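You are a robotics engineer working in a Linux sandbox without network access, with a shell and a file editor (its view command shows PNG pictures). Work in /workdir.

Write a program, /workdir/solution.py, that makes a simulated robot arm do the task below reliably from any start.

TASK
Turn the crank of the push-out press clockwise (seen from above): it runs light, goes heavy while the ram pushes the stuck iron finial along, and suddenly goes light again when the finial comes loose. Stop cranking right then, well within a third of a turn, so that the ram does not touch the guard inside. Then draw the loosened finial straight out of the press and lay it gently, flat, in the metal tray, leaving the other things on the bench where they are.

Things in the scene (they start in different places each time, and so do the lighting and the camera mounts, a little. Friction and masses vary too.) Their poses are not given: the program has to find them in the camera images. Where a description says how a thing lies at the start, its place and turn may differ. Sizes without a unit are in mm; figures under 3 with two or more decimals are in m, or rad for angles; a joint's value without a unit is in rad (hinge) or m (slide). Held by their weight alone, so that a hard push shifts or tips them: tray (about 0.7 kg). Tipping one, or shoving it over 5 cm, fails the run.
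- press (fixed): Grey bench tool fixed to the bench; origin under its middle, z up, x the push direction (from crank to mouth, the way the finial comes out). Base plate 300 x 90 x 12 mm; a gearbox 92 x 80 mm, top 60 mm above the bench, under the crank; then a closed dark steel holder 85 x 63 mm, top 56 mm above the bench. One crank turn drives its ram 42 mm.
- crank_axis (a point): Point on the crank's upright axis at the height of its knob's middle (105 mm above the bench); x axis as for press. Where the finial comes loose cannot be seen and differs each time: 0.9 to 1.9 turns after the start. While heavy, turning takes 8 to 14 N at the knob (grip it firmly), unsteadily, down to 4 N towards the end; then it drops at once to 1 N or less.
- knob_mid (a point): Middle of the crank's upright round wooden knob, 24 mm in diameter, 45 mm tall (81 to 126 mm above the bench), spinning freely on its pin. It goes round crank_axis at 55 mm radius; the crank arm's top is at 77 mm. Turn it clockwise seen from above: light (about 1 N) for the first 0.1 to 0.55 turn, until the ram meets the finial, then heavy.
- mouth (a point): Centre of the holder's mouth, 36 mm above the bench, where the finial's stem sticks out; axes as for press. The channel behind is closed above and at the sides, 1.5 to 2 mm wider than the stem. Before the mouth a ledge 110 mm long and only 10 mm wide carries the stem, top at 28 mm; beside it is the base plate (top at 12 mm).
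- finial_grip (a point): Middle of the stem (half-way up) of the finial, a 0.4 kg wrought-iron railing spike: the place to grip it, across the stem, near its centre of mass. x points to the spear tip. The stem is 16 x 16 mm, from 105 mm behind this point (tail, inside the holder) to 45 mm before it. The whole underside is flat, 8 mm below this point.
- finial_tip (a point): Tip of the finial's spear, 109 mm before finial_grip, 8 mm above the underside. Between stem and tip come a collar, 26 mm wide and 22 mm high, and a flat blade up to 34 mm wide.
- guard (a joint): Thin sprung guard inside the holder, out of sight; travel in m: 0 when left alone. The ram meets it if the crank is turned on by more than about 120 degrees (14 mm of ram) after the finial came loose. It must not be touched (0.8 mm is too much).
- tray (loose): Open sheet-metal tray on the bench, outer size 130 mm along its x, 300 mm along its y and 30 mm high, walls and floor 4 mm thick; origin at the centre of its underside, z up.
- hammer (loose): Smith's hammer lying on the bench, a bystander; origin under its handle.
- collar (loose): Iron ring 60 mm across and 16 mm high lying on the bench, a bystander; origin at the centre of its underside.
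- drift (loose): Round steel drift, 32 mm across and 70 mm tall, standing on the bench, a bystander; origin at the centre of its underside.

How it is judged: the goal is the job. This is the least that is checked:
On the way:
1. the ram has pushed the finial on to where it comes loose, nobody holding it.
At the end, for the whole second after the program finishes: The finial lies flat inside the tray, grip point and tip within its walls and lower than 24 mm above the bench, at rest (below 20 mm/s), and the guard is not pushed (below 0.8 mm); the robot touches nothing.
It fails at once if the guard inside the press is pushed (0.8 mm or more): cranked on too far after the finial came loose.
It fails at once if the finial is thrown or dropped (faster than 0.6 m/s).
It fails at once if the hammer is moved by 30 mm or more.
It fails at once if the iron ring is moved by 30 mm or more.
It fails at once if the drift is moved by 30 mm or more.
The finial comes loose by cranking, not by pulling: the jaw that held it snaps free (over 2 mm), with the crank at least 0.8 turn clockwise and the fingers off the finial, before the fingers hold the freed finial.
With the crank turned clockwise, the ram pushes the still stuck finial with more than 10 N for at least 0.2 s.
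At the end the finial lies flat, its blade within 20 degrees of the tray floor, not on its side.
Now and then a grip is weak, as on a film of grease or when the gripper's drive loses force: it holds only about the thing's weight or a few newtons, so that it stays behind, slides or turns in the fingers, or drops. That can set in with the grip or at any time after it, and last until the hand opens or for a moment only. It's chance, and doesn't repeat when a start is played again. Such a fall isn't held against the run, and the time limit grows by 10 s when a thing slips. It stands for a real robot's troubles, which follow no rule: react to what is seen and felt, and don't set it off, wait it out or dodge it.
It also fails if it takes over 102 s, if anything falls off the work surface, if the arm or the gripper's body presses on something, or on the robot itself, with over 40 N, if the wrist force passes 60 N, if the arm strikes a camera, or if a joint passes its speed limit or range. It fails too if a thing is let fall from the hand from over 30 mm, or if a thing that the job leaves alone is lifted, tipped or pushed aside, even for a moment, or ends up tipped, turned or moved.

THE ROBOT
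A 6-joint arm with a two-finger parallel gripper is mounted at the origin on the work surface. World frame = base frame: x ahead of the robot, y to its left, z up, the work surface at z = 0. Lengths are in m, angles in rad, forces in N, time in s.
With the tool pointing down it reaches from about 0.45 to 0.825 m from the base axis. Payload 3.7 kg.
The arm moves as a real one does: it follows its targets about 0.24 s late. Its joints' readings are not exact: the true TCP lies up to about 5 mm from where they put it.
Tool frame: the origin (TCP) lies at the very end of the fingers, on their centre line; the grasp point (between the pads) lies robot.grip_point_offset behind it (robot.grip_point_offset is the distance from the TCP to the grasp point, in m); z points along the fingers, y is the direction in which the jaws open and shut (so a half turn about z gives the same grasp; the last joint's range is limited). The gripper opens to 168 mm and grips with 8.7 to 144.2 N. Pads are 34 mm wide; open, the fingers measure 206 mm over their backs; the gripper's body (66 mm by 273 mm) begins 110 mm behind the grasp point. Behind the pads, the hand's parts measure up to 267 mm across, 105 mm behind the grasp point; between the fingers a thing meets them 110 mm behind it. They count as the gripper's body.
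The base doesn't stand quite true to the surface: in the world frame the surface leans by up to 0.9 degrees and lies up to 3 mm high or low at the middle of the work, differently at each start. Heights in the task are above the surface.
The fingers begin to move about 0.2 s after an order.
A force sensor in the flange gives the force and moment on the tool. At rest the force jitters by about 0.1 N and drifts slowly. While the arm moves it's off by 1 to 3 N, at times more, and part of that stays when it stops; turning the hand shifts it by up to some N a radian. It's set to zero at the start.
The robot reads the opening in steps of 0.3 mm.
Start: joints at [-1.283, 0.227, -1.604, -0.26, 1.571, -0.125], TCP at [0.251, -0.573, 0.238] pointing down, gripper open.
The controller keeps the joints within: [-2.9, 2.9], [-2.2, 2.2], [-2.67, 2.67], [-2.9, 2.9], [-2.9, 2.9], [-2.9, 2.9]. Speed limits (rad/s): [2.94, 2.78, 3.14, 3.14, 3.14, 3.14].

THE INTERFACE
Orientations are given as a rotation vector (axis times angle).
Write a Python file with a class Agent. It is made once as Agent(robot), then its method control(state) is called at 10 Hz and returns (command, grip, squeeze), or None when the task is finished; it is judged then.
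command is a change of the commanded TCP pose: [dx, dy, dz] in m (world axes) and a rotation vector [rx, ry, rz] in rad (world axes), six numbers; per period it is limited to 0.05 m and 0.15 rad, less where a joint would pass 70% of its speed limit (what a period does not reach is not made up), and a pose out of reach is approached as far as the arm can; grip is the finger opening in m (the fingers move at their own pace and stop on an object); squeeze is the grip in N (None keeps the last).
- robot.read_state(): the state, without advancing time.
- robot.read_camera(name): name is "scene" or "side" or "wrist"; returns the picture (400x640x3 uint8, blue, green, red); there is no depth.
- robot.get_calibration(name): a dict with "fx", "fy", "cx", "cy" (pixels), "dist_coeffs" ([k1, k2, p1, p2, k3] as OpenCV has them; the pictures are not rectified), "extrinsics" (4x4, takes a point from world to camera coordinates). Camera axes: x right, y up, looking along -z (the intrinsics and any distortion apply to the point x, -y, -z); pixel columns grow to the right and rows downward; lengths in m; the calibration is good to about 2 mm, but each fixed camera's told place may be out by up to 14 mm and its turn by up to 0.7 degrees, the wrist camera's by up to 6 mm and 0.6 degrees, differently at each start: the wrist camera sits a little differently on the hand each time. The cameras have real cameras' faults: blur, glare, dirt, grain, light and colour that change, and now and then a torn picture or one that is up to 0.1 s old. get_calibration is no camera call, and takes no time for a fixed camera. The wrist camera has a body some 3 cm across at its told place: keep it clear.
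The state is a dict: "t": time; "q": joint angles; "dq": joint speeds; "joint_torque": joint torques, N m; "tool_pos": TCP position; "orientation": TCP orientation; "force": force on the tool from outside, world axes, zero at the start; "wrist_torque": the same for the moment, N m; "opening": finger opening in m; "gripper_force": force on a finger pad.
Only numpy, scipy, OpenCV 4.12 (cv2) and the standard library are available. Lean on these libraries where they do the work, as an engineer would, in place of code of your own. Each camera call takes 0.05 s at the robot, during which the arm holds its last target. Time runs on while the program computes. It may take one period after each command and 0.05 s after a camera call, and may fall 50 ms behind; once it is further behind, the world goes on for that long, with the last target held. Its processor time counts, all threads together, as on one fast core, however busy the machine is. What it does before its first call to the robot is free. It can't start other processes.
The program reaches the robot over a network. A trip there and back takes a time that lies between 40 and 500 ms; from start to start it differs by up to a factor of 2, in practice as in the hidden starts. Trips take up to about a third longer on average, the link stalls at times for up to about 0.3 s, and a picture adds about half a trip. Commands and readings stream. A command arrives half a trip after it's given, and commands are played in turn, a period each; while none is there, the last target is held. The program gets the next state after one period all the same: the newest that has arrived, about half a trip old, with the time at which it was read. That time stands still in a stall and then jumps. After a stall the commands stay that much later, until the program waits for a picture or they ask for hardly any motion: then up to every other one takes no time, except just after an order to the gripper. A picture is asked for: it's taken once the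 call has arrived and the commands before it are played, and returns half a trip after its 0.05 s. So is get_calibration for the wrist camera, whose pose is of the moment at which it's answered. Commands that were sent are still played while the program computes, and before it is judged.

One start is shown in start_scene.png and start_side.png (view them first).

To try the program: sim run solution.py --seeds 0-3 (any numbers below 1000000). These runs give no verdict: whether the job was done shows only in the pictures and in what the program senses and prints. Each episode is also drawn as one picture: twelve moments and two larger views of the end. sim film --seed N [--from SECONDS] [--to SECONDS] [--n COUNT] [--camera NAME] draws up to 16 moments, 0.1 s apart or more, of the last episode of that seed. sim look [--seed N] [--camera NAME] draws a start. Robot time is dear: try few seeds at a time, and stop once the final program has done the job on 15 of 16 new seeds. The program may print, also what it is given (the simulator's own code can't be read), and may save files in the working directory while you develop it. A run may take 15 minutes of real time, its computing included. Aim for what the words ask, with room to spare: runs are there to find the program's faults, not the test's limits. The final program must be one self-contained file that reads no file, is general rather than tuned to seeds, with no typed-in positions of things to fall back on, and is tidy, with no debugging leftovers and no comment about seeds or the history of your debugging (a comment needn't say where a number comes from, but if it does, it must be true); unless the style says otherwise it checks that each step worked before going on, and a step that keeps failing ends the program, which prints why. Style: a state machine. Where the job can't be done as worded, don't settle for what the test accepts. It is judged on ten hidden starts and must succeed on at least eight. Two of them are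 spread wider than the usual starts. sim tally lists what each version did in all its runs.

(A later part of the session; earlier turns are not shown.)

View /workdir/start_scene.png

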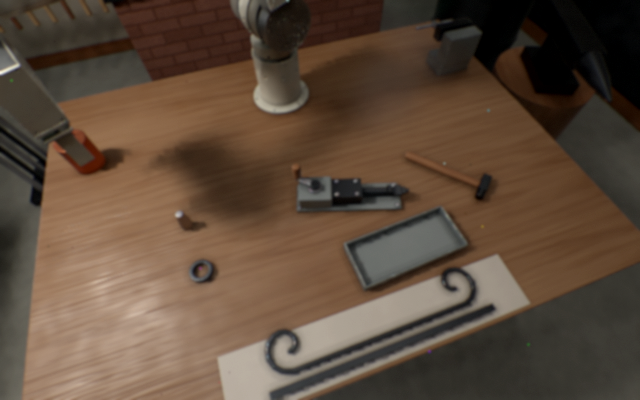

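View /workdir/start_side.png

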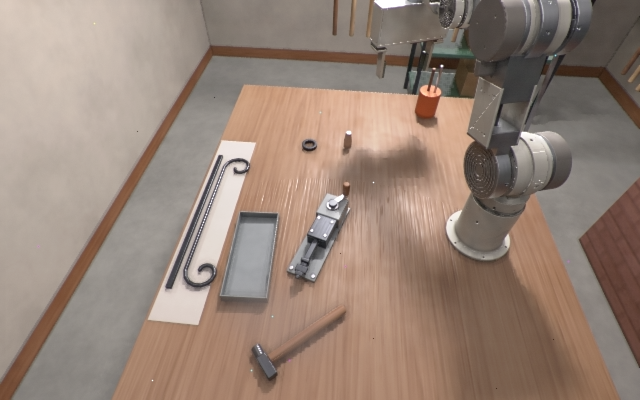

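```bash
cd /workdir; cat > solution.py <<'E'
"""Crank a stuck finial out of a push-out press and lay it in the tray.

The press and the tray are found roughly with the fixed cameras and exactly with the wrist
camera, by fitting edge models. Cranking, drawing and setting down go by force. The steps are
the states of class Agent. Units are m, rad, N and s; the edge models are written in mm.
"""
from collections import Counter, deque
from itertools import product

import cv2
import numpy as np
from scipy.optimize import least_squares
from scipy.spatial.transform import Rotation

cv2.setNumThreads(1)

MM = 0.001
TURN = 2 * np.pi
UP = np.array([0.0, 0.0, 1.0])


# ----------------------------------------------------------------------------- geometry

def pose(position=(0, 0, 0), yaw=0.0, pitch=0.0):
    """4x4 pose; a positive pitch points its x axis downwards."""
    T = np.eye(4)
    T[:3, :3] = cv2.Rodrigues(yaw * UP)[0] @ cv2.Rodrigues(np.array([0.0, pitch, 0.0]))[0]
    T[:3, 3] = position
    return T


def twist(v):
    """4x4 pose from a shift and a rotation vector."""
    T = np.eye(4)
    T[:3, :3] = cv2.Rodrigues(np.array(v[3:6], float))[0]
    T[:3, 3] = v[:3]
    return T


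def apply(T, points):
    return np.asarray(points) @ T[:3, :3].T + T[:3, 3]


def local(T, points):
    return (np.asarray(points) - T[:3, 3]) @ T[:3, :3]


def yaw_of(T):
    return np.arctan2(T[1, 0], T[0, 0])


def wrap(angle):
    return (angle + np.pi) % TURN - np.pi


def heading(angle):
    return np.array([np.cos(angle), np.sin(angle), 0.0])


def span(half, step):
    n = int(round(half / step))
    return np.arange(-n, n + 1) * step


def grid(xs, ys, zs=(0.0,)):
    return np.array(np.meshgrid(xs, ys, zs)).reshape(3, -1).T


def hidden(points, eye, boxes):
    """Which points have one of the boxes (n x 2 corners x 3) between them and the eye."""
    ray = eye - points
    ray[np.abs(ray) < 1e-9] = 1e-9
    t = (boxes[:, :, None, :] - points) / ray
    enter, leave = t.min(1).max(-1), t.max(1).min(-1)
    return ((enter < leave) & (leave > 0) & (enter < 1)).any(0)


# ------------------------------------------------------------------------------- models

class Model:
    """A thing as points on its edges with their directions, and the boxes it is made of."""

    def __init__(self, step):
        self.step = step
        self.points, self.along = np.zeros((0, 3)), np.zeros((0, 3))
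        self.solids = np.zeros((0, 2, 3))

    def _add(self, points, along):
        self.points = np.vstack([self.points, points * MM])
        self.along = np.vstack([self.along, np.broadcast_to(along, points.shape)])
        return self

    def line(self, *corners, step=None):
        for a, b in zip(np.array(corners[:-1], float), np.array(corners[1:], float)):
            length = np.linalg.norm(b - a)
            n = max(1, round(length / (step or self.step)))
            self._add(a + np.outer((np.arange(n) + 0.5) / n, b - a), (b - a) / length)
        return self

    def rectangle(self, x0, x1, y, z):
        return self.line((x0, -y, z), (x1, -y, z), (x1, y, z), (x0, y, z), (x0, -y, z))

    def circle(self, x, y, z, radius):
        a = np.linspace(0, TURN, max(12, round(TURN * radius / self.step)), endpoint=False)
        return self._add(np.c_[x + radius * np.cos(a), y + radius * np.sin(a), z + 0 * a],
                         np.c_[-np.sin(a), np.cos(a), 0 * a])

    def solid(self, x0, x1, y0, y1, z0, z1):
        box = np.array([[x0, y0, z0], [x1, y1, z1]]) + [[0.2], [-0.2]]
        self.solids = np.vstack([self.solids, box[None] * MM])
        return self

    def block(self, x0, x1, y, z0, z1):
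        return self.rectangle(x0, x1, y, z1).solid(x0, x1, -y, y, z0, z1)

    def heights(self, T, points, margin=0.0):
        """World height of the thing's top at each point, and of its base where it is not."""
        p = local(T, points)[None, :, :2]
        over = ((p > self.solids[:, :1, :2] - margin) & (p < self.solids[:, 1:, :2] + margin)).all(-1)
        return T[2, 3] + (over * self.solids[:, 1:, 2]).max(0)


CRANK_X, MOUTH_X = -0.0967, 0.034         # along the press, from its middle
CRANK_RADIUS, KNOB_TOP = 0.055, 0.126
STEM_HEIGHT = 0.036                       # of the stem's middle in the press
STEM_HALF, TAIL, TIP = 0.008, 0.105, 0.109
TRAY_FLOOR = 0.004
TRAY_INSIDE = np.array([0.146, 0.061])    # half length and half width
FULLY_OPEN = 0.168


def press_model():
    m = Model(5).block(-150, 150, 45, 0, 12).block(-142.5, -51, 39.5, 12, 60).block(-51, 34, 31.5, 12, 56)
    for s in (-1, 1):
        m.circle(-36.4, 22.2 * s, 60, 5).circle(19.1, 22.2 * s, 60, 5).circle(138, 35.2 * s, 18, 6)
        m.solid(134, 142, 35.2 * s - 4, 35.2 * s + 4, 12, 18)
    return m.circle(-96.7, 0, 78, 13.7).solid(-107, -87, -10, 10, 60, 78).solid(34, 144, -5, 5, 12, 28)


def crank_model():
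    """Origin on the bench under the crank's axis, x towards the knob."""
    m = Model(3).circle(55, 0, 126, 11.5).solid(46, 64, -9, 9, 81, 126)
    return m.line((15, 8, 77), (55, 8, 77)).line((15, -8, 77), (55, -8, 77))


def tray_model():
    """x runs along the tray's long side here."""
    m = Model(10).rectangle(-150, 150, 65, 30).rectangle(-146, 146, 61, 30).solid(-150, 150, -65, 65, 0, 4)
    for s in (-1, 1):
        m.solid(-150, 150, 63 * s - 2, 63 * s + 2, 0, 30).solid(148 * s - 2, 148 * s + 2, -65, 65, 0, 30)
    return m


def finial_model():
    """Origin at the grip point. The head has most of the points, as it tells the finial from other bars."""
    m = Model(2.5).solid(-105, 67, -8, 8, -8, 8).block(45.5, 56.5, 12.5, -8, 13).solid(67.5, 86.5, -17, 17, -8, 3)
    for s in (-1, 1):
        m.line((-105, 8 * s, 8), (45, 8 * s, 8), step=6)
        blade = (67.5, 0), (67.5, 17), (86.5, 17), (86.5, 11), (99.5, 11), (99.5, 5), (109, 5), (109, 0)
        m.line(*[(x, y * s, 3) for x, y in blade])
    return m.line((-105, -8, 8), (-105, 8, 8))


def fingers_model():
    """Outline of the fully open fingers as the wrist camera sees them, in the tool frame."""
    m = Model(2)
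    for s in (-1, 1):
        m.line((15.1, 94 * s, 0), (15.1, 84.5 * s, 0), (-1.5, 91.1 * s, 0), (-15.1, 84.5 * s, 0), (-15.1, 84.5 * s, -40))
        m.line((16.7, 94 * s, 0), (16.7, 102.6 * s, 0), (16.7, 104 * s, -40))
    return m


PRESS, CRANK, TRAY, FINIAL, FINGERS = press_model(), crank_model(), tray_model(), finial_model(), fingers_model()


def hand_solids(opening):
    """Boxes round the gripper's body and fingers, in the tool frame."""
    near, far = opening / 2 - 0.002, opening / 2 + 0.023
    return np.array([[[-0.036, -0.150, -0.200], [0.036, 0.150, -0.118]],
                     [[-0.020, near, -0.120], [0.020, far, 0.002]],
                     [[-0.020, -far, -0.120], [0.020, -near, 0.002]]])


# ------------------------------------------------------------------------------- vision

def sample(image, uv):
    return cv2.remap(image, uv.astype(np.float32), None, cv2.INTER_LINEAR)


class View:
    """A picture with its camera, and for the wrist camera the hand that is in the way."""

    def __init__(self, image, calibration, tool=None, opening=0.0):
        self.image, self.calibration = image, calibration
        self.tool, self.opening = tool, opening
        self.told = np.diag([1.0, -1.0, -1.0, 1.0]) @ calibration["extrinsics"]
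        self.to_camera = self.told
        self.light = cv2.GaussianBlur(image.astype(np.float32) + 15, (0, 0), 0.7)
        gx = cv2.Sobel(self.light, -1, 1, 0, scale=0.125) / self.light
        gy = cv2.Sobel(self.light, -1, 0, 1, scale=0.125) / self.light
        xx, xy, yy = (cv2.transform(p, np.full((1, 3), 1 / 3)) for p in (gx * gx, gx * gy, gy * gy))
        # Edge normals at double their angle, so that light-dark and dark-light count alike.
        self.edges = cv2.merge([xx - yy, 2 * xy]) / (xx + yy + 0.05 ** 2)[..., None]
        self.blurred = {}

    def mount(self, error):
        """Correct the wrist camera's told pose by a shift and a turn about the TCP."""
        self.to_camera = self.told @ self.tool @ twist(error) @ np.linalg.inv(self.tool)

    @property
    def eye(self):
        return local(self.to_camera, np.zeros(3))

    def project(self, points):
        # Written out because cv2.projectPoints is too slow for whole grids of poses.
        c = self.calibration
        k1, k2, p1, p2, k3 = c["dist_coeffs"]
        q = apply(self.to_camera, points)
        depth = np.maximum(q[..., 2], 0.01)
        x, y = np.clip(q[..., 0] / depth, -1.2, 1.2), np.clip(q[..., 1] / depth, -0.8, 0.8)
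        r2 = x * x + y * y
        radial = 1 + r2 * (k1 + r2 * (k2 + r2 * k3))
        u = x * radial + 2 * p1 * x * y + p2 * (r2 + 2 * x * x)
        v = y * radial + 2 * p2 * x * y + p1 * (r2 + 2 * y * y)
        return np.stack([c["fx"] * u + c["cx"], c["fy"] * v + c["cy"]], -1)

    def outline(self, model, T, behind=()):
        """The model's visible edge points at pose T, and their normals in the picture.

        behind lists the (model, pose) of other things that may hide it.
        """
        world = apply(T, model.points)
        uv = self.project(world)
        seen = ((uv > 4) & (uv < np.array(self.image.shape[1::-1]) - 5)).all(-1)
        screens = [(thing.solids, place) for thing, place in ((model, T), *behind)]
        if self.tool is not None and model is not FINGERS:
            screens.append((hand_solids(self.opening), self.tool))
        for boxes, place in screens:
            seen &= ~hidden(local(place, world), local(place, self.eye), boxes)
        d = self.project(world[seen] + MM * model.along[seen] @ T[:3, :3].T) - uv[seen]
        d /= np.linalg.norm(d, axis=1, keepdims=True) + 1e-9
        return model.points[seen], np.c_[-d[:, 1], d[:, 0]]

    def scores(self, model, T, shifts, blur, behind=()):
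        """How well the picture's edges match the model at T moved by each shift (at most 1)."""
        points, normals = self.outline(model, T, behind)
        if len(points) < 8:
            return np.zeros(len(shifts))
        if blur not in self.blurred:
            self.blurred[blur] = cv2.GaussianBlur(self.edges, (0, 0), blur)
        uv = self.project(apply(T, points) + shifts[:, None])
        wanted = np.c_[normals[:, 0] ** 2 - normals[:, 1] ** 2, 2 * normals[:, 0] * normals[:, 1]]
        total = sample(self.blurred[blur], uv).reshape(len(shifts), -1) @ wanted.ravel()
        return total / max(len(points), 0.5 * len(model.points))

    def snap(self, uv, normals, reach):
        """The strongest edge within reach pixels along each normal, and whether there is one."""
        offsets = span(reach + 1.0, 0.5)
        profile = sample(self.light, uv[:, None] + offsets[:, None] * normals[:, None])
        slope = np.linalg.norm(profile[:, 2:] - profile[:, :-2], axis=2)
        slope /= np.linalg.norm(profile.mean(1), axis=1, keepdims=True) + 1
        offsets, inner = offsets[2:-2], slope[:, 1:-1]
        peaks = np.where((inner >= slope[:, :-2]) & (inner >= slope[:, 2:]), inner, 0)
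        best = (np.sqrt(peaks) * np.exp(-0.5 * (offsets / reach) ** 2)).argmax(1)
        rows = np.arange(len(uv))
        a, b, c = (slope[rows, best + k] for k in range(3))
        offset = offsets[best] + 0.25 * (a - c) / np.minimum(a - 2 * b + c, -1e-6)
        return uv + offset[:, None] * normals, peaks[rows, best] > 0.025


def first(pair):
    return pair[0]


def match(views, model, poses, shifts, blur, behind=()):
    """Best (score, pose) among the poses, each moved by each of the shifts."""
    found = []
    for T in poses:
        scores = np.mean([view.scores(model, T, shifts, blur, behind) for view in views], 0)
        found.append((scores.max(), pose(shifts[scores.argmax()]) @ T))
    return max(found, key=first)


def search(views, model, T, reach, step, turn, turn_step, blur):
    """Best (score, pose) on a level grid of places and turns about T."""
    poses = [T @ pose(yaw=angle) for angle in span(turn, turn_step)]
    return match(views, model, poses, grid(span(reach, step), span(reach, step)), blur)


MOUNT_SPREAD = np.array([0.001, 0.001, 0.0005, 0.005, 0.005, 0.005])


def fit(views, model, starts, spread, mount=None, behind=()):
    """Fit a pose to the edges in all views, starting from one pose per view.

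    spread says how far each of the pose's six freedoms may stray from the first start. If a mount
    is given, the camera's mounting error is refined as well. Returns the share of edge points that
    lie on an edge of the picture, the pose and the mounting error.
    """
    origin = starts[0]
    scale = np.array(spread) if mount is None else np.r_[spread, MOUNT_SPREAD]
    x = np.zeros(len(scale))

    def misses(x):
        values = x * scale
        T = origin @ twist(values[:6])
        result = []
        for view, (points, normals, targets) in zip(views, matches):
            if mount is not None:
                view.mount(mount + values[6:])
            result.append(((view.project(apply(T, points)) - targets) * normals).sum(1))
        return np.concatenate(result)

    def cost(x):
        # Neighbouring edge points err together, so all of them count as about 100 measurements.
        r = misses(x)
        return np.r_[r / (1 + (3 * r / reach) ** 2) ** 0.25 * np.sqrt(100 / total), 0.5 * x]

    for reach in (3.5, 2.5, 1.5):
        matches, total = [], 0
        for view, T in zip(views, starts):
            points, normals = view.outline(model, T, behind)
            if len(points) < 8:
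                return 0.0, origin, mount
            targets, good = view.snap(view.project(apply(T, points)), normals, reach)
            matches.append((points[good], normals[good], targets[good]))
            total += len(points)
        x = least_squares(cost, x, method="lm", ftol=1e-4, max_nfev=200).x
        share = np.sum(np.abs(misses(x)) < 1.0) / total
        starts = [origin @ twist((x * scale)[:6])] * len(views)
    return share, starts[0], None if mount is None else mount + (x * scale)[6:]


CELL = 0.006
BENCH_X, BENCH_Y = np.meshgrid(np.arange(0.15, 1.0, CELL), np.arange(-0.65, 0.65, CELL))


def greyness(view):
    """The bench seen from above: 0 where it has the colour of the wood, 1 where it is grey."""
    uv = view.project(np.dstack([BENCH_X, BENCH_Y, np.full_like(BENCH_X, 0.02)]))
    b, _, r = cv2.split(sample(cv2.GaussianBlur(view.image, (0, 0), 1.0), uv).astype(np.float32))
    warmth = (r - b + 1) / (r + b + 4)
    return np.clip(1 - warmth / max(np.median(warmth), 0.02), 0, 1)


def grey_rectangles(grey, length, width, count):
    """(contrast, pose) of the best few grey rectangles of this size with wood round them."""
    x, y = np.meshgrid(span(0.19, CELL), span(0.19, CELL))
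    angles = np.arange(0, np.pi, np.pi / 30)
    response = []
    for a in angles:
        outside = np.maximum(np.abs(x * np.cos(a) + y * np.sin(a)) - length / 2,
                             np.abs(y * np.cos(a) - x * np.sin(a)) - width / 2)
        inside, rim = outside < 0, (outside > 0.004) & (outside < 0.03)
        response.append(cv2.filter2D(grey, -1, np.float32(inside / inside.sum() - rim / rim.sum())))
    response = np.array(response)
    best, reach = response.max(0), np.hypot(BENCH_X, BENCH_Y)
    best[(reach < 0.35) | (reach > 0.85)] = -1
    found = []
    for _ in range(count):
        row, column = np.unravel_index(best.argmax(), best.shape)
        place = BENCH_X[row, column], BENCH_Y[row, column], 0
        found.append((best[row, column], pose(place, angles[response[:, row, column].argmax()])))
        best[np.hypot(BENCH_X - place[0], BENCH_Y - place[1]) < 0.09] = -1
    return found


def find_press_and_tray(views):
    """Rough (score, pose) of the press and of the tray, placed as the first of the fixed cameras sees them."""
    grey = np.mean([greyness(view) for view in views], 0)

    def candidates(model, width, turns):
        result = []
        for (contrast, T), turn in product(grey_rectangles(grey, 0.3, width, 3), turns):
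            found = [search([v], model, T @ pose(yaw=turn), 0.028, 0.004, 0.08, 0.04, 1.0) for v in views]
            result.append((0.5 * contrast + np.mean([score for score, _ in found]), found[0][1]))
        return result

    pairs = product(candidates(PRESS, 0.10, (0, np.pi)), candidates(TRAY, 0.135, (0,)))
    apart = [(p, t) for p, t in pairs if np.linalg.norm(p[1][:2, 3] - t[1][:2, 3]) > 0.1]
    return max(apart, key=lambda pair: pair[0][0] + pair[1][0])


def find_mount(views):
    """The wrist camera's mounting error, from where the open fingers appear; None if they are not seen."""
    shifts = grid(span(0.009, MM), span(0.009, MM), span(0.006, 2 * MM))
    found = []
    for view in views:
        view.mount(np.zeros(6))
        _, T = match([view], FINGERS, [view.tool], shifts, 1.0)
        share, T, _ = fit([view], FINGERS, [T], [0.005] * 3 + [0.005] * 3)
        if share > 0.5:
            found.append(local(view.tool, T[:3, 3]))
    return np.r_[np.mean(found, 0), np.zeros(3)] if found else None


def find_crank_angle(view, axis):
    """(score, world angle) of the crank arm, whose axis stands at this point of the bench."""
    still = np.zeros((1, 3))
    _, T = match([view], CRANK, [pose(axis, a) for a in span(np.pi, np.pi / 60)], still, 1.5)
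    nearby = grid(span(2 * MM, MM), span(2 * MM, MM))
    score, T = match([view], CRANK, [T @ pose(yaw=a) for a in span(0.06, 0.015)], nearby, 0.8)
    knob = apply(T, (CRANK_RADIUS, 0, 0)) - axis
    return score, np.arctan2(knob[1], knob[0])


def find_finial_in_press(view, press):
    """(score, pose) of the finial on the press's centre line."""
    shifts = grid(np.arange(0.04, 0.18, MM), span(MM, MM)) @ press[:3, :3].T
    return match([view], FINIAL, [press @ pose((0, 0, STEM_HEIGHT))], shifts, 0.8, [(PRESS, press)])


def find_held_finial(view, expected):
    """(score, pose) of the finial between the jaws, where it may have slid or swung from the expected pose."""
    poses = [expected @ pose(pitch=pitch) for pitch in span(0.42, 0.06)]
    shifts = grid(np.arange(-0.036, 0.02, MM), span(MM, MM), span(0.003, 0.003)) @ expected[:3, :3].T
    return match([view], FINIAL, poses, shifts, 0.8)


def find_fallen_finial(views, near, bench):
    """(score, pose) of the finial lying in any way within about 0.1 m of the pose near."""
    shifts = grid(span(0.11, 0.005), span(0.11, 0.005))
    guesses = [match(views[:1], FINIAL, [pose((*near[:2, 3], bench + height), yaw_of(near) + turn)], shifts, 2.5)
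               for height in (0.012, 0.032) for turn in span(0.9, 0.09)]
    found = []
    for _, guess in sorted(guesses, key=first)[-6:]:
        ray = guess[:3, 3] - views[0].eye
        places = [views[0].eye + ray * (bench + z - views[0].eye[2]) / ray[2] for z in np.arange(0.008, 0.06, 0.008)]
        poses = [pose(place, yaw_of(guess), pitch) for place in places for pitch in span(0.3, 0.1)]
        _, T = match(views, FINIAL, poses, grid(span(0.006, 0.003), span(0.006, 0.003)), 1.5)
        _, T = search(views, FINIAL, T, 0.004, MM, 0.06, 0.015, 0.8)
        _, T, _ = fit(views, FINIAL, [T] * len(views), [0.004, 0.004, 0.005, 0.1, 0.08, 0.03])
        found.append(match(views, FINIAL, [T], np.zeros((1, 3)), 0.8))
    return max(found, key=first)


# ------------------------------------------------------------------------------- motion

PERIOD = 0.1
WRIST_RANGE = 2.65        # usable turn of the last joint to either side


def neutral_yaw(position):
    """Hand yaw at which the last joint is near the middle of its range."""
    return np.arctan2(position[1], position[0]) - 0.17


def reachable_yaw(yaw, position):
    """The hand yaw nearest to this direction that the wrist can take at this place."""
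    neutral = neutral_yaw(position)
    return neutral + np.clip(wrap(yaw - neutral), -WRIST_RANGE, WRIST_RANGE)


def grasp_yaw(T):
    """Hand yaw that puts the jaws across T's x axis, with the camera on its +x side if the wrist can."""
    neutral = neutral_yaw(T[:3, 3])
    turn = wrap(yaw_of(T) - neutral)
    return neutral + (turn if abs(turn) < WRIST_RANGE else turn - np.sign(turn) * np.pi)


class StepFailed(Exception):
    """A step did not work; retry names the state to go on from, if not the same one."""

    def __init__(self, why, retry=None):
        super().__init__(why)
        self.retry = retry


class Arm:
    """Keeps the commanded pose (always pointing down) and grip. Motions are generators of commands."""

    def __init__(self, robot):
        self.robot = robot
        self.state = None
        self.recent = deque(maxlen=3)
        self.opening, self.squeeze = FULLY_OPEN, 20.0
        self.mount = np.zeros(6)
        self.free_readings = []

    def update(self, state):
        if self.state is None:
            self.target = np.array(state["tool_pos"])
            self.orientation = Rotation.from_rotvec(state["orientation"])
            self.yaw = yaw_of(self.orientation.as_matrix())
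        self.fresh = self.state is None or state["t"] > self.state["t"]
        if self.fresh:
            self.state = state
            self.recent.append(state)

    @property
    def position(self):
        return np.array(self.state["tool_pos"])

    @property
    def tool(self):
        return twist(np.r_[self.position, self.state["orientation"]])

    def tare(self):
        """Zero the force with the hand empty and still, and learn the offset that turns with the hand."""
        self.zero, self.zero_turn = np.mean([s["force"] for s in self.recent], 0), np.exp(1j * yaw_of(self.tool))
        self.free_readings.append((self.zero_turn, 1, complex(*self.zero[:2])))
        readings = np.array(self.free_readings)
        self.turning_offset = np.linalg.lstsq(readings[:, :2], readings[:, 2], rcond=0.05)[0][0]

    @property
    def force(self):
        shift = self.turning_offset * (np.exp(1j * yaw_of(self.tool)) - self.zero_turn)
        return self.state["force"] - self.zero - [shift.real, shift.imag, 0]

    def step(self, target=None, yaw=None):
        target = self.target if target is None else np.array(target)
        self.yaw = self.yaw if yaw is None else yaw
        orientation = Rotation.from_euler("xz", [np.pi, self.yaw])
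        command = np.r_[target - self.target, (orientation * self.orientation.inv()).as_rotvec()]
        self.target, self.orientation = target, orientation
        return command, self.opening, self.squeeze

    def wait(self, seconds):
        for _ in range(round(seconds / PERIOD)):
            yield self.step()

    def glide(self, goal, yaw=None, speed=0.35):
        """Command a straight move that starts and ends softly; the arm follows it late."""
        start, start_yaw = self.target, self.yaw
        turn = 0.0 if yaw is None else yaw - start_yaw
        distance = np.linalg.norm(goal - start)
        periods = int(np.ceil(max(distance / speed, abs(turn) / 1.4) / PERIOD))
        ramp = int(np.clip(np.sqrt(max(distance, 0.04 * abs(turn))) * 10, 1, 4))
        rate = np.convolve(np.ones(max(ramp, periods)), np.ones(ramp))
        for share in np.cumsum(rate) / rate.sum():
            yield self.step(start + share * (goal - start), start_yaw + share * turn)

    def settle(self):
        """Wait until the arm stands at its target."""
        for _ in range(25):
            yield self.step()
            turn = (Rotation.from_rotvec(self.state["orientation"]) * self.orientation.inv()).magnitude()
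            still = np.abs(self.state["dq"]).max() < 0.015
            if still and turn < 0.02 and np.linalg.norm(self.position - self.target) < 0.004:
                return
        self.target = self.position
        raise StepFailed("the arm did not reach its target")

    def move(self, goal, yaw=None, speed=0.35):
        yield from self.glide(goal, yaw, speed)
        yield from self.settle()

    def rise(self, height):
        if self.target[2] < height:
            yield from self.glide(np.r_[self.target[:2], height], speed=0.2)

    def close(self, squeeze):
        """Close the fingers and return the opening at which they stop."""
        self.opening, self.squeeze = 0.0, squeeze
        before = self.state["opening"]
        for _ in range(25):
            yield self.step()
            last = [state["opening"] for state in self.recent]
            if np.ptp(last) < 0.0007 and last[-1] < before - 0.002:
                break
        return self.state["opening"]

    def release(self, opening):
        self.opening, self.squeeze = opening, max(self.squeeze, 20.0)
        for _ in range(25):
            yield self.step()
            if self.state["opening"] > opening - 0.008:
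                return
        raise StepFailed("the fingers did not open")

    def picture(self, camera="wrist"):
        image, calibration = self.robot.read_camera(camera), self.robot.get_calibration(camera)
        if camera != "wrist":
            return View(image, calibration)
        self.update(self.robot.read_state())
        view = View(image, calibration, self.tool, self.state["opening"])
        view.mount(self.mount)
        return view


PAD_GIVE = 0.02 * MM      # per newton


class Orbit:
    """Kalman estimate of the circle on which the gripped knob lets the hand move.

    The arm is too stiff and too late to follow the crank by force alone, but the knob drags it
    onto the true circle, so its measured positions show where that circle lies.
    """

    def __init__(self, centre):
        self.centre = centre
        # Offsets of the radius (column 0) and the height (column 1), as weights of cos, sin and 1.
        self.offsets = np.zeros((3, 2))
        self.covariance = np.diag([1.5 * MM, 1.5 * MM, 0.5 * MM]) ** 2

    @staticmethod
    def terms(angle):
        return np.array([np.cos(angle), np.sin(angle), 1.0])

    def angle(self, position):
        d = position - self.centre
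        return np.arctan2(d[1] - self.offsets[1, 0], d[0] - self.offsets[0, 0])

    def point(self, angle):
        shift = np.r_[self.offsets[:2, 0], self.terms(angle) @ self.offsets[:, 1]]
        return self.centre + shift + (CRANK_RADIUS + self.offsets[2, 0]) * heading(angle)

    def observe(self, position, force):
        angle = self.angle(position)
        miss = position + force * PAD_GIVE - self.point(angle)
        h = self.terms(angle)
        self.covariance += np.eye(3) * (0.05 * MM) ** 2
        gain = self.covariance @ h / (h @ self.covariance @ h + (0.6 * MM) ** 2)
        self.offsets += np.outer(gain, [miss @ heading(angle), miss[2]])
        self.covariance -= np.outer(gain, h @ self.covariance)


# ------------------------------------------------------------------------ state machine

MAX_FAILURES = 3          # of one step
LOOK_HEIGHT, CLEAR_HEIGHT = 0.23, 0.155
KNOB_GRIP_HEIGHT, KNOB_OPENING, KNOB_SQUEEZE = 0.094, 0.056, 22.0
CRANK_STEP = 0.065        # per period
MAX_LEAD = 0.6            # of the commanded crank angle over the measured one
HEAVY, LIGHT = 5.0, 2.8
STEM_OPENING = 0.04
TIP_CLEARANCE = 0.0045    # of the fingertips above the finial's underside
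DRAW_SQUEEZE, CARRY_SQUEEZE, LAY_SQUEEZE = 18.0, 50.0, 11.0
FINIAL_SEEN = 0.22        # least edge score


class Agent:
    """Each state is a generator method that yields commands and returns the next state's name.

    survey > measure > take_knob > crank (> take_knob again while the wrist's range runs out)
    > find_finial > take_finial > draw > carry > lay_down > inspect > done.
    A knob that slipped is found again by find_knob, a finial that fell by inspect and pick_up.
    """

    def __init__(self, robot):
        self.arm = Arm(robot)
        self.name = "survey"
        self.failures = Counter()
        self.heavy_angle = None       # crank angle at which it was last felt to be heavy
        self.machine = self.run()

    def control(self, state):
        self.arm.update(state)
        return next(self.machine, None)

    def run(self):
        self.arm.tare()
        while self.name != "done":
            try:
                self.name = yield from getattr(self, self.name)()
            except StepFailed as failure:
                self.failures[self.name] += 1
                print(f"{self.name} failed: {failure}")
                if self.failures[self.name] >= MAX_FAILURES or failure.retry == "stop":
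                    print(f"Stopping: the job is not done, because {failure}.")
                    return
                self.name = failure.retry or self.name
        print("The finial lies in the tray.")

    # Finding things

    def survey(self):
        views = [self.arm.picture("side"), self.arm.picture("scene")]
        (press_score, self.press), (tray_score, self.tray) = find_press_and_tray(views)
        yield self.arm.step()
        if press_score < 0.35 or tray_score < 0.55:
            raise StepFailed("the fixed cameras do not show the press and the tray")
        return "measure"

    def measure(self):
        """Look at the press from two opposite hand yaws, which also calibrates the wrist camera."""
        arm, above = self.arm, apply(self.press, (0, 0, LOOK_HEIGHT))
        views = []
        for turn in (np.pi, 0):
            yield from arm.move(above, reachable_yaw(yaw_of(self.press) + turn, above))
            views.append(arm.picture())
            arm.tare()
        mount = find_mount(views)
        if mount is None:
            raise StepFailed("the wrist camera does not show the fingers")
        starts = []
        for view in views:
            view.mount(mount)
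            _, T = search([view], PRESS, self.press, 0.04, 0.004, 0.09, 0.03, 2.0)
            starts.append(search([view], PRESS, T, 0.004, MM, 0.02, 0.01, 0.8)[1])
        share, press, arm.mount = fit(views, PRESS, starts, [0.01, 0.01, 0.005, 0.004, 0.004, 0.03], mount)
        if share < 0.5:
            raise StepFailed("the wrist camera does not show the press where the fixed cameras do", "survey")
        self.tray = pose(press[:3, 3] - self.press[:3, 3]) @ self.tray
        self.press = press
        self.refine_tray(views)
        self.axis = apply(press, (CRANK_X, 0, 0))
        self.orbit = Orbit(self.axis + KNOB_GRIP_HEIGHT * UP)
        score, self.angle = find_crank_angle(views[0], self.axis)
        if score < 0.25:
            raise StepFailed("the crank is not seen")
        self.start_angle = self.angle
        return "take_knob"

    def refine_tray(self, views):
        score, tray = search(views, TRAY, self.tray, 0.016, 0.002, 0.06, 0.015, 1.0)
        if score > 0.3:
            self.tray = tray

    # Cranking

    def find_knob(self):
        arm = self.arm
        yield from arm.release(max(KNOB_OPENING, min(arm.state["opening"] + 0.02, FULLY_OPEN)))
        yield from arm.rise(self.axis[2] + CLEAR_HEIGHT)
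        arm.opening = FULLY_OPEN
        yield from arm.move(self.axis + 0.2 * UP - 0.04 * heading(arm.yaw))
        score, angle = find_crank_angle(arm.picture(), self.axis)
        if score < 0.25:
            raise StepFailed("the crank is not seen")
        self.angle += wrap(angle - self.angle)
        return "take_knob"

    def take_knob(self):
        """Grip with the jaws along the knob's path and the wrist wound back as far as that allows.

        The jaws then push the knob directly, and any force across the path is capped by friction.
        """
        arm, knob = self.arm, self.orbit.point(self.angle)
        limit = neutral_yaw(knob) + WRIST_RANGE
        yaw = limit - (limit - self.angle) % np.pi
        arm.opening = KNOB_OPENING
        if arm.target[2] > self.axis[2] + KNOB_TOP:
            yield from arm.glide(np.r_[knob[:2], self.axis[2] + CLEAR_HEIGHT], yaw)
            yield from arm.release(KNOB_OPENING)
        yield from arm.move(knob, yaw, speed=0.1)
        yield from arm.wait(0.2)
        arm.tare()
        if not 0.020 < (yield from arm.close(KNOB_SQUEEZE)) < 0.026:
            raise StepFailed("the fingers did not close on the knob", "find_knob")
        return "crank"

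    def crank(self):
        """Turn hand and crank together until it goes light or the wrist's range is used up."""
        arm, orbit = self.arm, self.orbit
        begin, yaw_offset = self.angle, arm.yaw - self.angle
        reached, step, loads = begin, 0.0, deque(maxlen=3)
        engaged, loose, trouble = False, False, None
        for _ in range(200):
            if arm.fresh:
                force = arm.force
                reached = self.angle + wrap(orbit.angle(arm.position) - self.angle)
                if not 0.019 < arm.state["opening"] < 0.027:
                    trouble = "the knob slipped"
                    break
                if np.linalg.norm(force) > 45:
                    trouble = "the crank binds"
                    break
                orbit.observe(arm.position, force)
                if abs(arm.state["dq"][5]) > 0.15:
                    loads.append(force @ heading(reached + np.pi / 2))
                    if len(loads) == loads.maxlen and min(loads) > LIGHT and (engaged or min(loads) > HEAVY):
                        engaged, self.heavy_angle = True, reached
                turned = (self.start_angle - reached) / TURN
                if self.heavy_angle is None:
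                    if turned > 0.8:
                        raise StepFailed("the crank never went heavy", "stop")
                elif turned > 0.8 and (engaged or begin - reached > 0.3):
                    loose = max(loads, default=HEAVY) < LIGHT or turned > 1.98
            wrist_left = arm.yaw - neutral_yaw(arm.target) + WRIST_RANGE
            if loose or (wrist_left < 0.01 and reached - self.angle < 0.1):
                break
            step = np.clip(min(step + 0.02, MAX_LEAD - (reached - self.angle), 0.6 * wrist_left), 0, CRANK_STEP)
            self.angle -= step
            yield arm.step(orbit.point(self.angle), self.angle + yaw_offset)
        else:
            trouble = "the crank does not move"
        if trouble:
            raise StepFailed(trouble, "find_knob")
        yield from arm.release(KNOB_OPENING)
        return "find_finial" if loose else "take_knob"

    # Drawing the finial out

    def find_finial(self):
        arm = self.arm
        yield from arm.release(KNOB_OPENING)
        yield from arm.rise(self.press[2, 3] + CLEAR_HEIGHT)
        yield from arm.move(apply(self.press, (0.105, 0, CLEAR_HEIGHT)), grasp_yaw(self.press))
        view = arm.picture()
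        _, press = search([view], PRESS, self.press, 0.003, MM, 0.0, 0.01, 0.8)
        lying = [(FINIAL, self.press @ pose((0.11, 0, STEM_HEIGHT)))]
        share, press, _ = fit([view], PRESS, [press], [0.002, 0.002, 0.002, 0.001, 0.001, 0.002], behind=lying)
        if share > 0.5:
            self.press = press
        score, self.finial = find_finial_in_press(view, self.press)
        if score < FINIAL_SEEN:
            raise StepFailed("the finial is not seen in the press")
        return "take_finial"

    def take_finial(self):
        yield from self.grip_stem(self.finial[:3, 3] + (TIP_CLEARANCE - STEM_HALF) * UP, STEM_OPENING, "find_finial")
        return "draw"

    def grip_stem(self, place, opening, retry):
        arm = self.arm
        arm.opening = opening
        yield from arm.glide(place + 0.04 * UP, grasp_yaw(self.finial), speed=0.2)
        yield from arm.move(place, speed=0.06)
        yield from arm.wait(0.2)
        arm.tare()
        if not 0.012 < (yield from arm.close(DRAW_SQUEEZE)) < 0.0195:
            yield from arm.release(opening)
            raise StepFailed("the fingers did not close on the stem", retry)
        self.held = np.linalg.inv(arm.tool) @ self.finial

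    def draw(self):
        """Pull the finial out, with a look while the channel still holds its tail and one when it is clear."""
        arm = self.arm
        for tail_goal in (-0.012, 0.007, 0.007):
            distance = tail_goal - self.tail_out()
            if distance < 0.003:
                continue
            yield from self.pull(distance)
            expected = arm.tool @ self.held
            score, self.finial = self.look_again(lambda view: find_finial_in_press(view, self.press))
            if score < FINIAL_SEEN:
                self.finial = expected
                raise StepFailed("the finial left the ledge", "inspect")
            if abs(local(expected, self.finial[:3, 3])[0]) > 0.004 and self.tail_out() < -0.003:
                yield from arm.release(STEM_OPENING)
                raise StepFailed("the finial slid in the fingers", "take_finial")
            self.held = np.linalg.inv(arm.tool) @ self.finial
        if self.tail_out() < 0.003:
            raise StepFailed("the finial's tail is not out of the holder")
        return "carry"

    def tail_out(self):
        return local(self.press, self.finial[:3, 3])[0] - TAIL - MOUTH_X

    def look_again(self, finder):
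        """Run a finial finder on a wrist picture, and on a second one in case the first was torn."""
        found = finder(self.arm.picture())
        return found if found[0] >= FINIAL_SEEN else finder(self.arm.picture())

    def pull(self, distance):
        """Move along the press, giving way sideways and upwards to the channel."""
        arm, along = self.arm, self.press[:3, 0]
        step = 0.0
        while distance > 0:
            force = arm.force
            if force @ along < -14:
                yield from arm.release(STEM_OPENING)
                if self.heavy_angle - self.angle > 1.0:
                    raise StepFailed("the finial does not come out, and more cranking would hit the guard", "find_finial")
                raise StepFailed("the finial is still stuck", "find_knob")
            step = min(step + 0.3 * MM, 3 * MM, distance)
            distance -= step
            across = force - (force @ along) * along + 2.0 * UP
            yield arm.step(arm.target + step * along + np.clip(across, -15, 15) * 0.004 * MM)
        yield from arm.settle()

    # Laying it in the tray

    def obstacle_heights(self, points, margin):
        """World height of the press, the crank or the tray near each point."""
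        crank = pose(self.axis, self.angle)
        things = (PRESS, self.press), (CRANK, crank), (TRAY, self.tray)
        return np.max([model.heights(T, points, margin) for model, T in things], 0)

    def tray_place(self):
        """Pose for the finial in the tray, near its middle but with the gripper's body clear of the knob."""
        knob = self.axis + CRANK_RADIUS * heading(self.angle)
        flip = np.pi * (self.tray[:3, 0] @ self.finial[:3, 0] < 0)

        def cost(T):
            off = np.abs(local(T, knob)[:2]) - (0.033, 0.137)
            return 5 * max(0.025 - off.max(), 0) + np.linalg.norm(T[:2, 3] - self.tray[:2, 3])

        shifts = grid(span(0.02, 0.01), span(0.01, 0.01), [TRAY_FLOOR + STEM_HALF])
        return min((self.tray @ pose(shift, flip) for shift in shifts), key=cost)

    def route(self, goal, turn):
        """Waypoints to the goal and the height for the finial's underside: the lower of two ways."""
        start, yaw = self.finial[:3, 3], yaw_of(self.finial)
        aside = start + self.press[:3, 1] * ((goal - start) @ self.press[:3, 1])

        def height(way):
            ends = [apply(pose(start + (way[0] - start) * s, yaw + turn * s), [(-TAIL, 0, 0), (TIP, 0, 0)])
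                    for s in np.linspace(0, 1, 12)]
            ends += [ends[-1] + (goal - way[0]) * s for s in np.linspace(0, 1, 12)]
            swept = np.concatenate([np.linspace(tail, tip, 15) for tail, tip in ends])
            outside_holder = np.linalg.norm(swept - apply(self.press, (MOUTH_X, 0, STEM_HEIGHT)), axis=1) > 0.03
            return self.obstacle_heights(swept[outside_holder], 0.015).max() + 0.022

        way = min(([goal], [aside, goal]), key=height)
        return way, height(way)

    def holding(self):
        return 0.011 < self.arm.state["opening"] < 0.021

    def watch(self, motion):
        """Run a motion with the finial in the hand, and break it off if the fingers lose it."""
        for command in motion:
            yield command
            if not self.holding():
                raise StepFailed("the finial slipped out of the fingers", "inspect")
            self.finial = self.arm.tool @ self.held

    def droop(self):
        """How far the lower end of the finial hangs below the underside at the grip point."""
        return TIP * abs(self.finial[2, 0])

    def carry(self):
        arm = self.arm
        arm.squeeze = CARRY_SQUEEZE
        place = self.tray_place()
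        turn = wrap(yaw_of(place) - yaw_of(self.finial))
        way, height = self.route(place[:3, 3], turn)
        lift = max(height + STEM_HALF + self.droop() - self.finial[2, 3], 0.015)
        yield from self.watch(arm.glide(arm.target + lift * UP, speed=0.06))
        yaw = arm.yaw + turn
        offset = apply(pose(yaw=turn), arm.position - self.finial[:3, 3])
        for point in way:
            yield from self.watch(arm.glide(np.r_[(point + offset)[:2], arm.target[2]], yaw, speed=0.16))
        yield from self.watch(arm.settle())
        return "lay_down"

    def lay_down(self):
        """Lower the finial until the tray carries it. The grip is eased, so that it can swing flat and give."""
        arm = self.arm
        score, seen = self.look_again(lambda view: find_held_finial(view, self.finial))
        lower = arm.position[2] - (self.finial[2, 3] - STEM_HALF)
        floor = self.tray[2, 3] + TRAY_FLOOR + lower
        droop, slid = 0.04, np.zeros(3)
        if score >= FINIAL_SEEN:
            slid = (seen[:3, 3] - self.finial[:3, 3]) * (1, 1, 0)
            droop = TIP * abs(seen[2, 0])
        if np.linalg.norm(slid) > 0.006:
            yield from self.watch(arm.glide(arm.target - slid, speed=0.1))
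        yield from self.watch(arm.glide(np.r_[arm.target[:2], min(floor + droop + 0.009, arm.target[2])], speed=0.08))
        arm.squeeze = LAY_SQUEEZE
        yield from self.watch(arm.settle())
        hanging = arm.force[2]
        while arm.target[2] > floor - 0.007 and arm.force[2] < max(hanging + 2.5, 0.0) + 3.0 * (arm.target[2] > floor + 0.009):
            yield arm.step(arm.target - (1.2 if arm.target[2] > floor + 0.009 else 0.4) * MM * UP)
        if arm.position[2] > floor + 0.015 and self.holding():
            arm.squeeze = CARRY_SQUEEZE
            yield from arm.move(arm.target + 0.03 * UP, speed=0.06)
            raise StepFailed("the finial met something above the tray's floor")
        return "inspect"

    def inspect(self):
        """Let go, and see from above where the finial lies."""
        arm = self.arm
        yield from arm.release(0.032)
        yield from arm.glide(arm.target + 0.025 * UP, speed=0.06)
        yield from arm.rise(self.press[2, 3] + CLEAR_HEIGHT)
        arm.opening = FULLY_OPEN
        above = np.r_[self.finial[:2, 3], self.press[2, 3] + 0.19] - 0.015 * heading(arm.yaw)
        yield from arm.move(above)
        views = [arm.picture()]
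        self.refine_tray(views)
        flat = pose((*self.finial[:2, 3], self.tray[2, 3] + TRAY_FLOOR + STEM_HALF), yaw_of(self.finial))
        _, found = search(views, FINIAL, flat, 0.03, 0.002, 0.09, 0.03, 1.5)
        score, found = search(views, FINIAL, found, 0.002, MM, 0.02, 0.01, 0.8)
        if score > 1.5 * FINIAL_SEEN and self.in_tray(found):
            return "done"
        yield from arm.move(above + 0.08 * np.sign(above[0] - 0.58) * heading(np.pi))
        views.append(arm.picture())
        score, found = find_fallen_finial(views, self.finial, self.press[2, 3])
        if score < FINIAL_SEEN:
            raise StepFailed("the finial is not seen")
        self.finial = found
        return "done" if self.in_tray(found) else "pick_up"

    def in_tray(self, finial):
        ends = local(self.tray, apply(finial, [(-TAIL, 0, 0), (TIP, 0, 0)]))
        return (np.abs(ends[:, :2]) < TRAY_INSIDE).all() and (ends[:, 2] < 0.024).all()

    def pick_up(self):
        """Grip the fallen finial where the fingers reach furthest down its stem, near its middle."""
        arm, frame = self.arm, pose(self.finial[:3, 3], yaw_of(self.finial))
        options = []
        for along, opening in product(np.arange(-0.04, 0.021, 0.005), (0.026, 0.034)):
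            centre = apply(self.finial, (along, 0, 0))
            sides = np.linspace(opening / 2, opening / 2 + 0.019, 5)
            fingers = apply(frame, grid(along + span(0.017, 0.004), np.r_[sides, -sides]))
            tips = max(centre[2] - STEM_HALF + 0.003, self.obstacle_heights(fingers, 0.002).max() + 0.004)
            depth = centre[2] + STEM_HALF - tips
            options.append((min(depth, 0.010) - 0.05 * abs(along) + 0.1 * opening, depth, np.r_[centre[:2], tips], opening))
        _, depth, place, opening = max(options, key=first)
        if depth < 0.004:
            raise StepFailed("the finial lies where the fingers cannot reach round it", "inspect")
        arm.opening = opening
        yield from arm.move(np.r_[place[:2], self.press[2, 3] + CLEAR_HEIGHT], grasp_yaw(self.finial))
        yield from self.grip_stem(place, opening, "inspect")
        inside = local(self.press, apply(self.finial, (-TAIL, 0, 0))) - (MOUTH_X, 0, STEM_HEIGHT)
        return "draw" if inside[0] < 0.003 and np.abs(inside[1:]).max() < 0.008 else "carry"
E
python3 - <<'E'
s=open('wrap.py').read()
s=s.replace("s.arm.mount_error","s.arm.mount").replace("s.arm.opening,s.arm.squeeze))","s.arm.opening,s.arm.squeeze,s.arm.force.copy(),(s.orbit.centre+np.r_[s.orbit.offsets[:2,0],0]) if hasattr(s,'orbit') else np.zeros(3)))")
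s+='''
def _spy(name,fmt):
    f=globals()[name]
    def g(*a,**k):
        r=f(*a,**k); print('<%s %s>'%(name[5:] or name,fmt(r)),end=' '); return r
    globals()[name]=g
for _n in ('find_crank_angle','find_finial_in_press','find_held_finial','find_fallen_finial'): _spy(_n,lambda r:'%.2f'%r[0])
_spy('find_mount',lambda r:r if r is None else (r[:3]*1e3).round(1))
_spy('find_press_and_tray',lambda r:'%.2f %.2f'%(r[0][0],r[1][0]))
'''
open('wrap.py','w').write(s)
E
cat > go.sh <<'E'
cat solution.py wrap.py $2 > run.py; sim run run.py --seeds $1 | tee out.txt | grep -v drawn
E
cat > t10.py <<'E'
from pl import *
import re
ids=sys.argv[1:] or re.findall(r'LOG (\d+)',open('out.txt').read())
O=[]
for i in ids:
    D,ex=load(i);L=pickle.load(open(f'log/{i}.pkl','rb'))[0];f=np.array([l[5] for l in L]);c=np.array([l[6] for l in L]);t=D['t'];n=D['name']
    marks=[(t[k],n[k][:7]) for k in range(1,len(n)) if n[k]!=n[k-1]]
    d=D['tool_pos']-c;an=np.arctan2(d[:,1],d[:,0]);ft=-f[:,0]*np.sin(an)+f[:,1]*np.cos(an);fr=f[:,0]*np.cos(an)+f[:,1]*np.sin(an)
    k=np.where(n=='crank')[0];a=slice(k[0]-10,k[-1]+8);b=slice(min(k[-1]+20,len(t)-5),None);fp=f@ex['press'][:3,:3]
    O.append(np.hstack([plot(t[a],[ft[a],fr[a],f[a,2],D['opening'][a]*1e3-40],'ft fr fz open-40 '+i,-25,25,H=380,W=1100,marks=marks),plot(t[b],list(fp[b].T)+[D['opening'][b]*1e3-30,D['tool_pos'][b,2]*200],'press xyz open-30 z/5mm',-20,25,H=380,marks=marks)]))
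cv2.imwrite('m.png',np.vstack(O))
E
sh go.sh 0-3; python3 t10.py
```

View /workdir/m.png

```text
seed 0: stopped at 59.69 s: the force at the wrist passed 60 N (59.69 s, 1.92 s of it while the program computed)
  peaks (forces smoothed over 0.04 s; joint_speed as a share of its limit): {'wrist_N': 61.35, 'joint_speed': 0.45}
  printed:
    <press_and_tray 0.78 1.00> [0.0 survey] LOG 1903879654
    [0.8 measure] <mount [-3.6  0.7  0.4]> <crank_angle 0.56> [7.2 take_knob] [11.2 crank] [17.6 take_knob] [22.1 crank] [28.3 take_knob] take_knob failed: the fingers did not close on the knob
    [33.0 find_knob] <crank_angle 0.49> [35.4 take_knob] [39.2 crank] [40.8 find_finial] <finial_in_press 0.47> [43.2 take_finial] [46.6 draw] <finial_in_press 0.00> <finial_in_press 0.00> draw failed: the finial left the ledge
    [48.6 inspect] <fallen_finial 0.46> [53.5 pick_up] [59.1 carry] 
seed 1: ran (84.49 s, 3.37 s of it while the program computed)
  peaks (forces smoothed over 0.04 s; joint_speed as a share of its limit): {'wrist_N': 30.91, 'joint_speed': 0.44}
  printed:
    <press_and_tray 0.78 1.06> [0.0 survey] LOG 1903791626
    [0.8 measure] <mount [-3.  -4.7  0.9]> <crank_angle 0.68> [7.5 take_knob] [11.5 crank] [18.3 take_knob] take_knob failed: the fingers did not close on the knob
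    [22.8 find_knob] <crank_angle 0.78> [25.1 take_knob] [29.1 crank] [36.1 find_finial] <finial_in_press 0.23> [41.0 take_finial] [44.3 draw] <finial_in_press 0.06> <finial_in_press 0.06> draw failed: the finial left the ledge
    [46.4 inspect] <fallen_finial 0.53> [51.0 pick_up] [56.9 draw] <finial_in_press 0.00> <finial_in_press 0.00> draw failed: the finial left the ledge
    [58.1 inspect] <fallen_finial 0.50> [62.9 pick_up] [68.3 carry] <held_finial 0.64> [72.8 lay_down] [79.8 inspect] The finial lies in the tray.
    [82.6 done] 
seed 2: ran (61.57 s, 0.67 s of it while the program computed)
  peaks (forces smoothed over 0.04 s; joint_speed as a share of its limit): {'wrist_N': 26.01, 'joint_speed': 0.44}
  printed:
    <press_and_tray 0.77 1.03> [0.0 survey] LOG 1903828478
    [1.0 measure] <mount [-4.9  0.6  2.8]> <crank_angle 0.55> [7.9 take_knob] [12.2 crank] [19.3 take_knob] take_knob failed: the fingers did not close on the knob
    [24.0 find_knob] <crank_angle 0.59> [26.8 take_knob] [31.0 crank] [38.6 take_knob] [43.1 crank] [49.1 take_knob] [53.5 crank] [55.2 find_finial] <finial_in_press 0.20> find_finial failed: the finial is not seen in the press
    <finial_in_press 0.19> find_finial failed: the finial is not seen in the press
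    <finial_in_press 0.21> find_finial failed: the finial is not seen in the press
    Stopping: the job is not done, because the finial is not seen in the press.
seed 3: ran (74.34 s, 2.17 s of it while the program computed)
  peaks (forces smoothed over 0.04 s; joint_speed as a share of its limit): {'wrist_N': 53.68, 'joint_speed': 0.44}
  printed:
    <press_and_tray 0.69 1.06> [0.0 survey] LOG 1903815026
    [0.9 measure] <mount [-0.2 -0.5 -0.3]> <crank_angle 0.67> [7.1 take_knob] [11.4 crank] [18.2 take_knob] [22.6 crank] [28.6 take_knob] [33.0 crank] [34.7 find_finial] <finial_in_press 0.25> [38.1 take_finial] [41.5 draw] <finial_in_press 0.00> <finial_in_press 0.00> draw failed: the finial left the ledge
    [43.0 inspect] <fallen_finial 0.56> [48.2 pick_up] [53.9 carry] <held_finial 0.55> [57.0 lay_down] lay_down failed: the finial met something above the tray's floor
    <held_finial 0.47> lay_down failed: the finial met something above the tray's floor
    <held_finial 0.49> [69.5 inspect] The finial lies in the tray.
    [72.4 done] 
4 run
```

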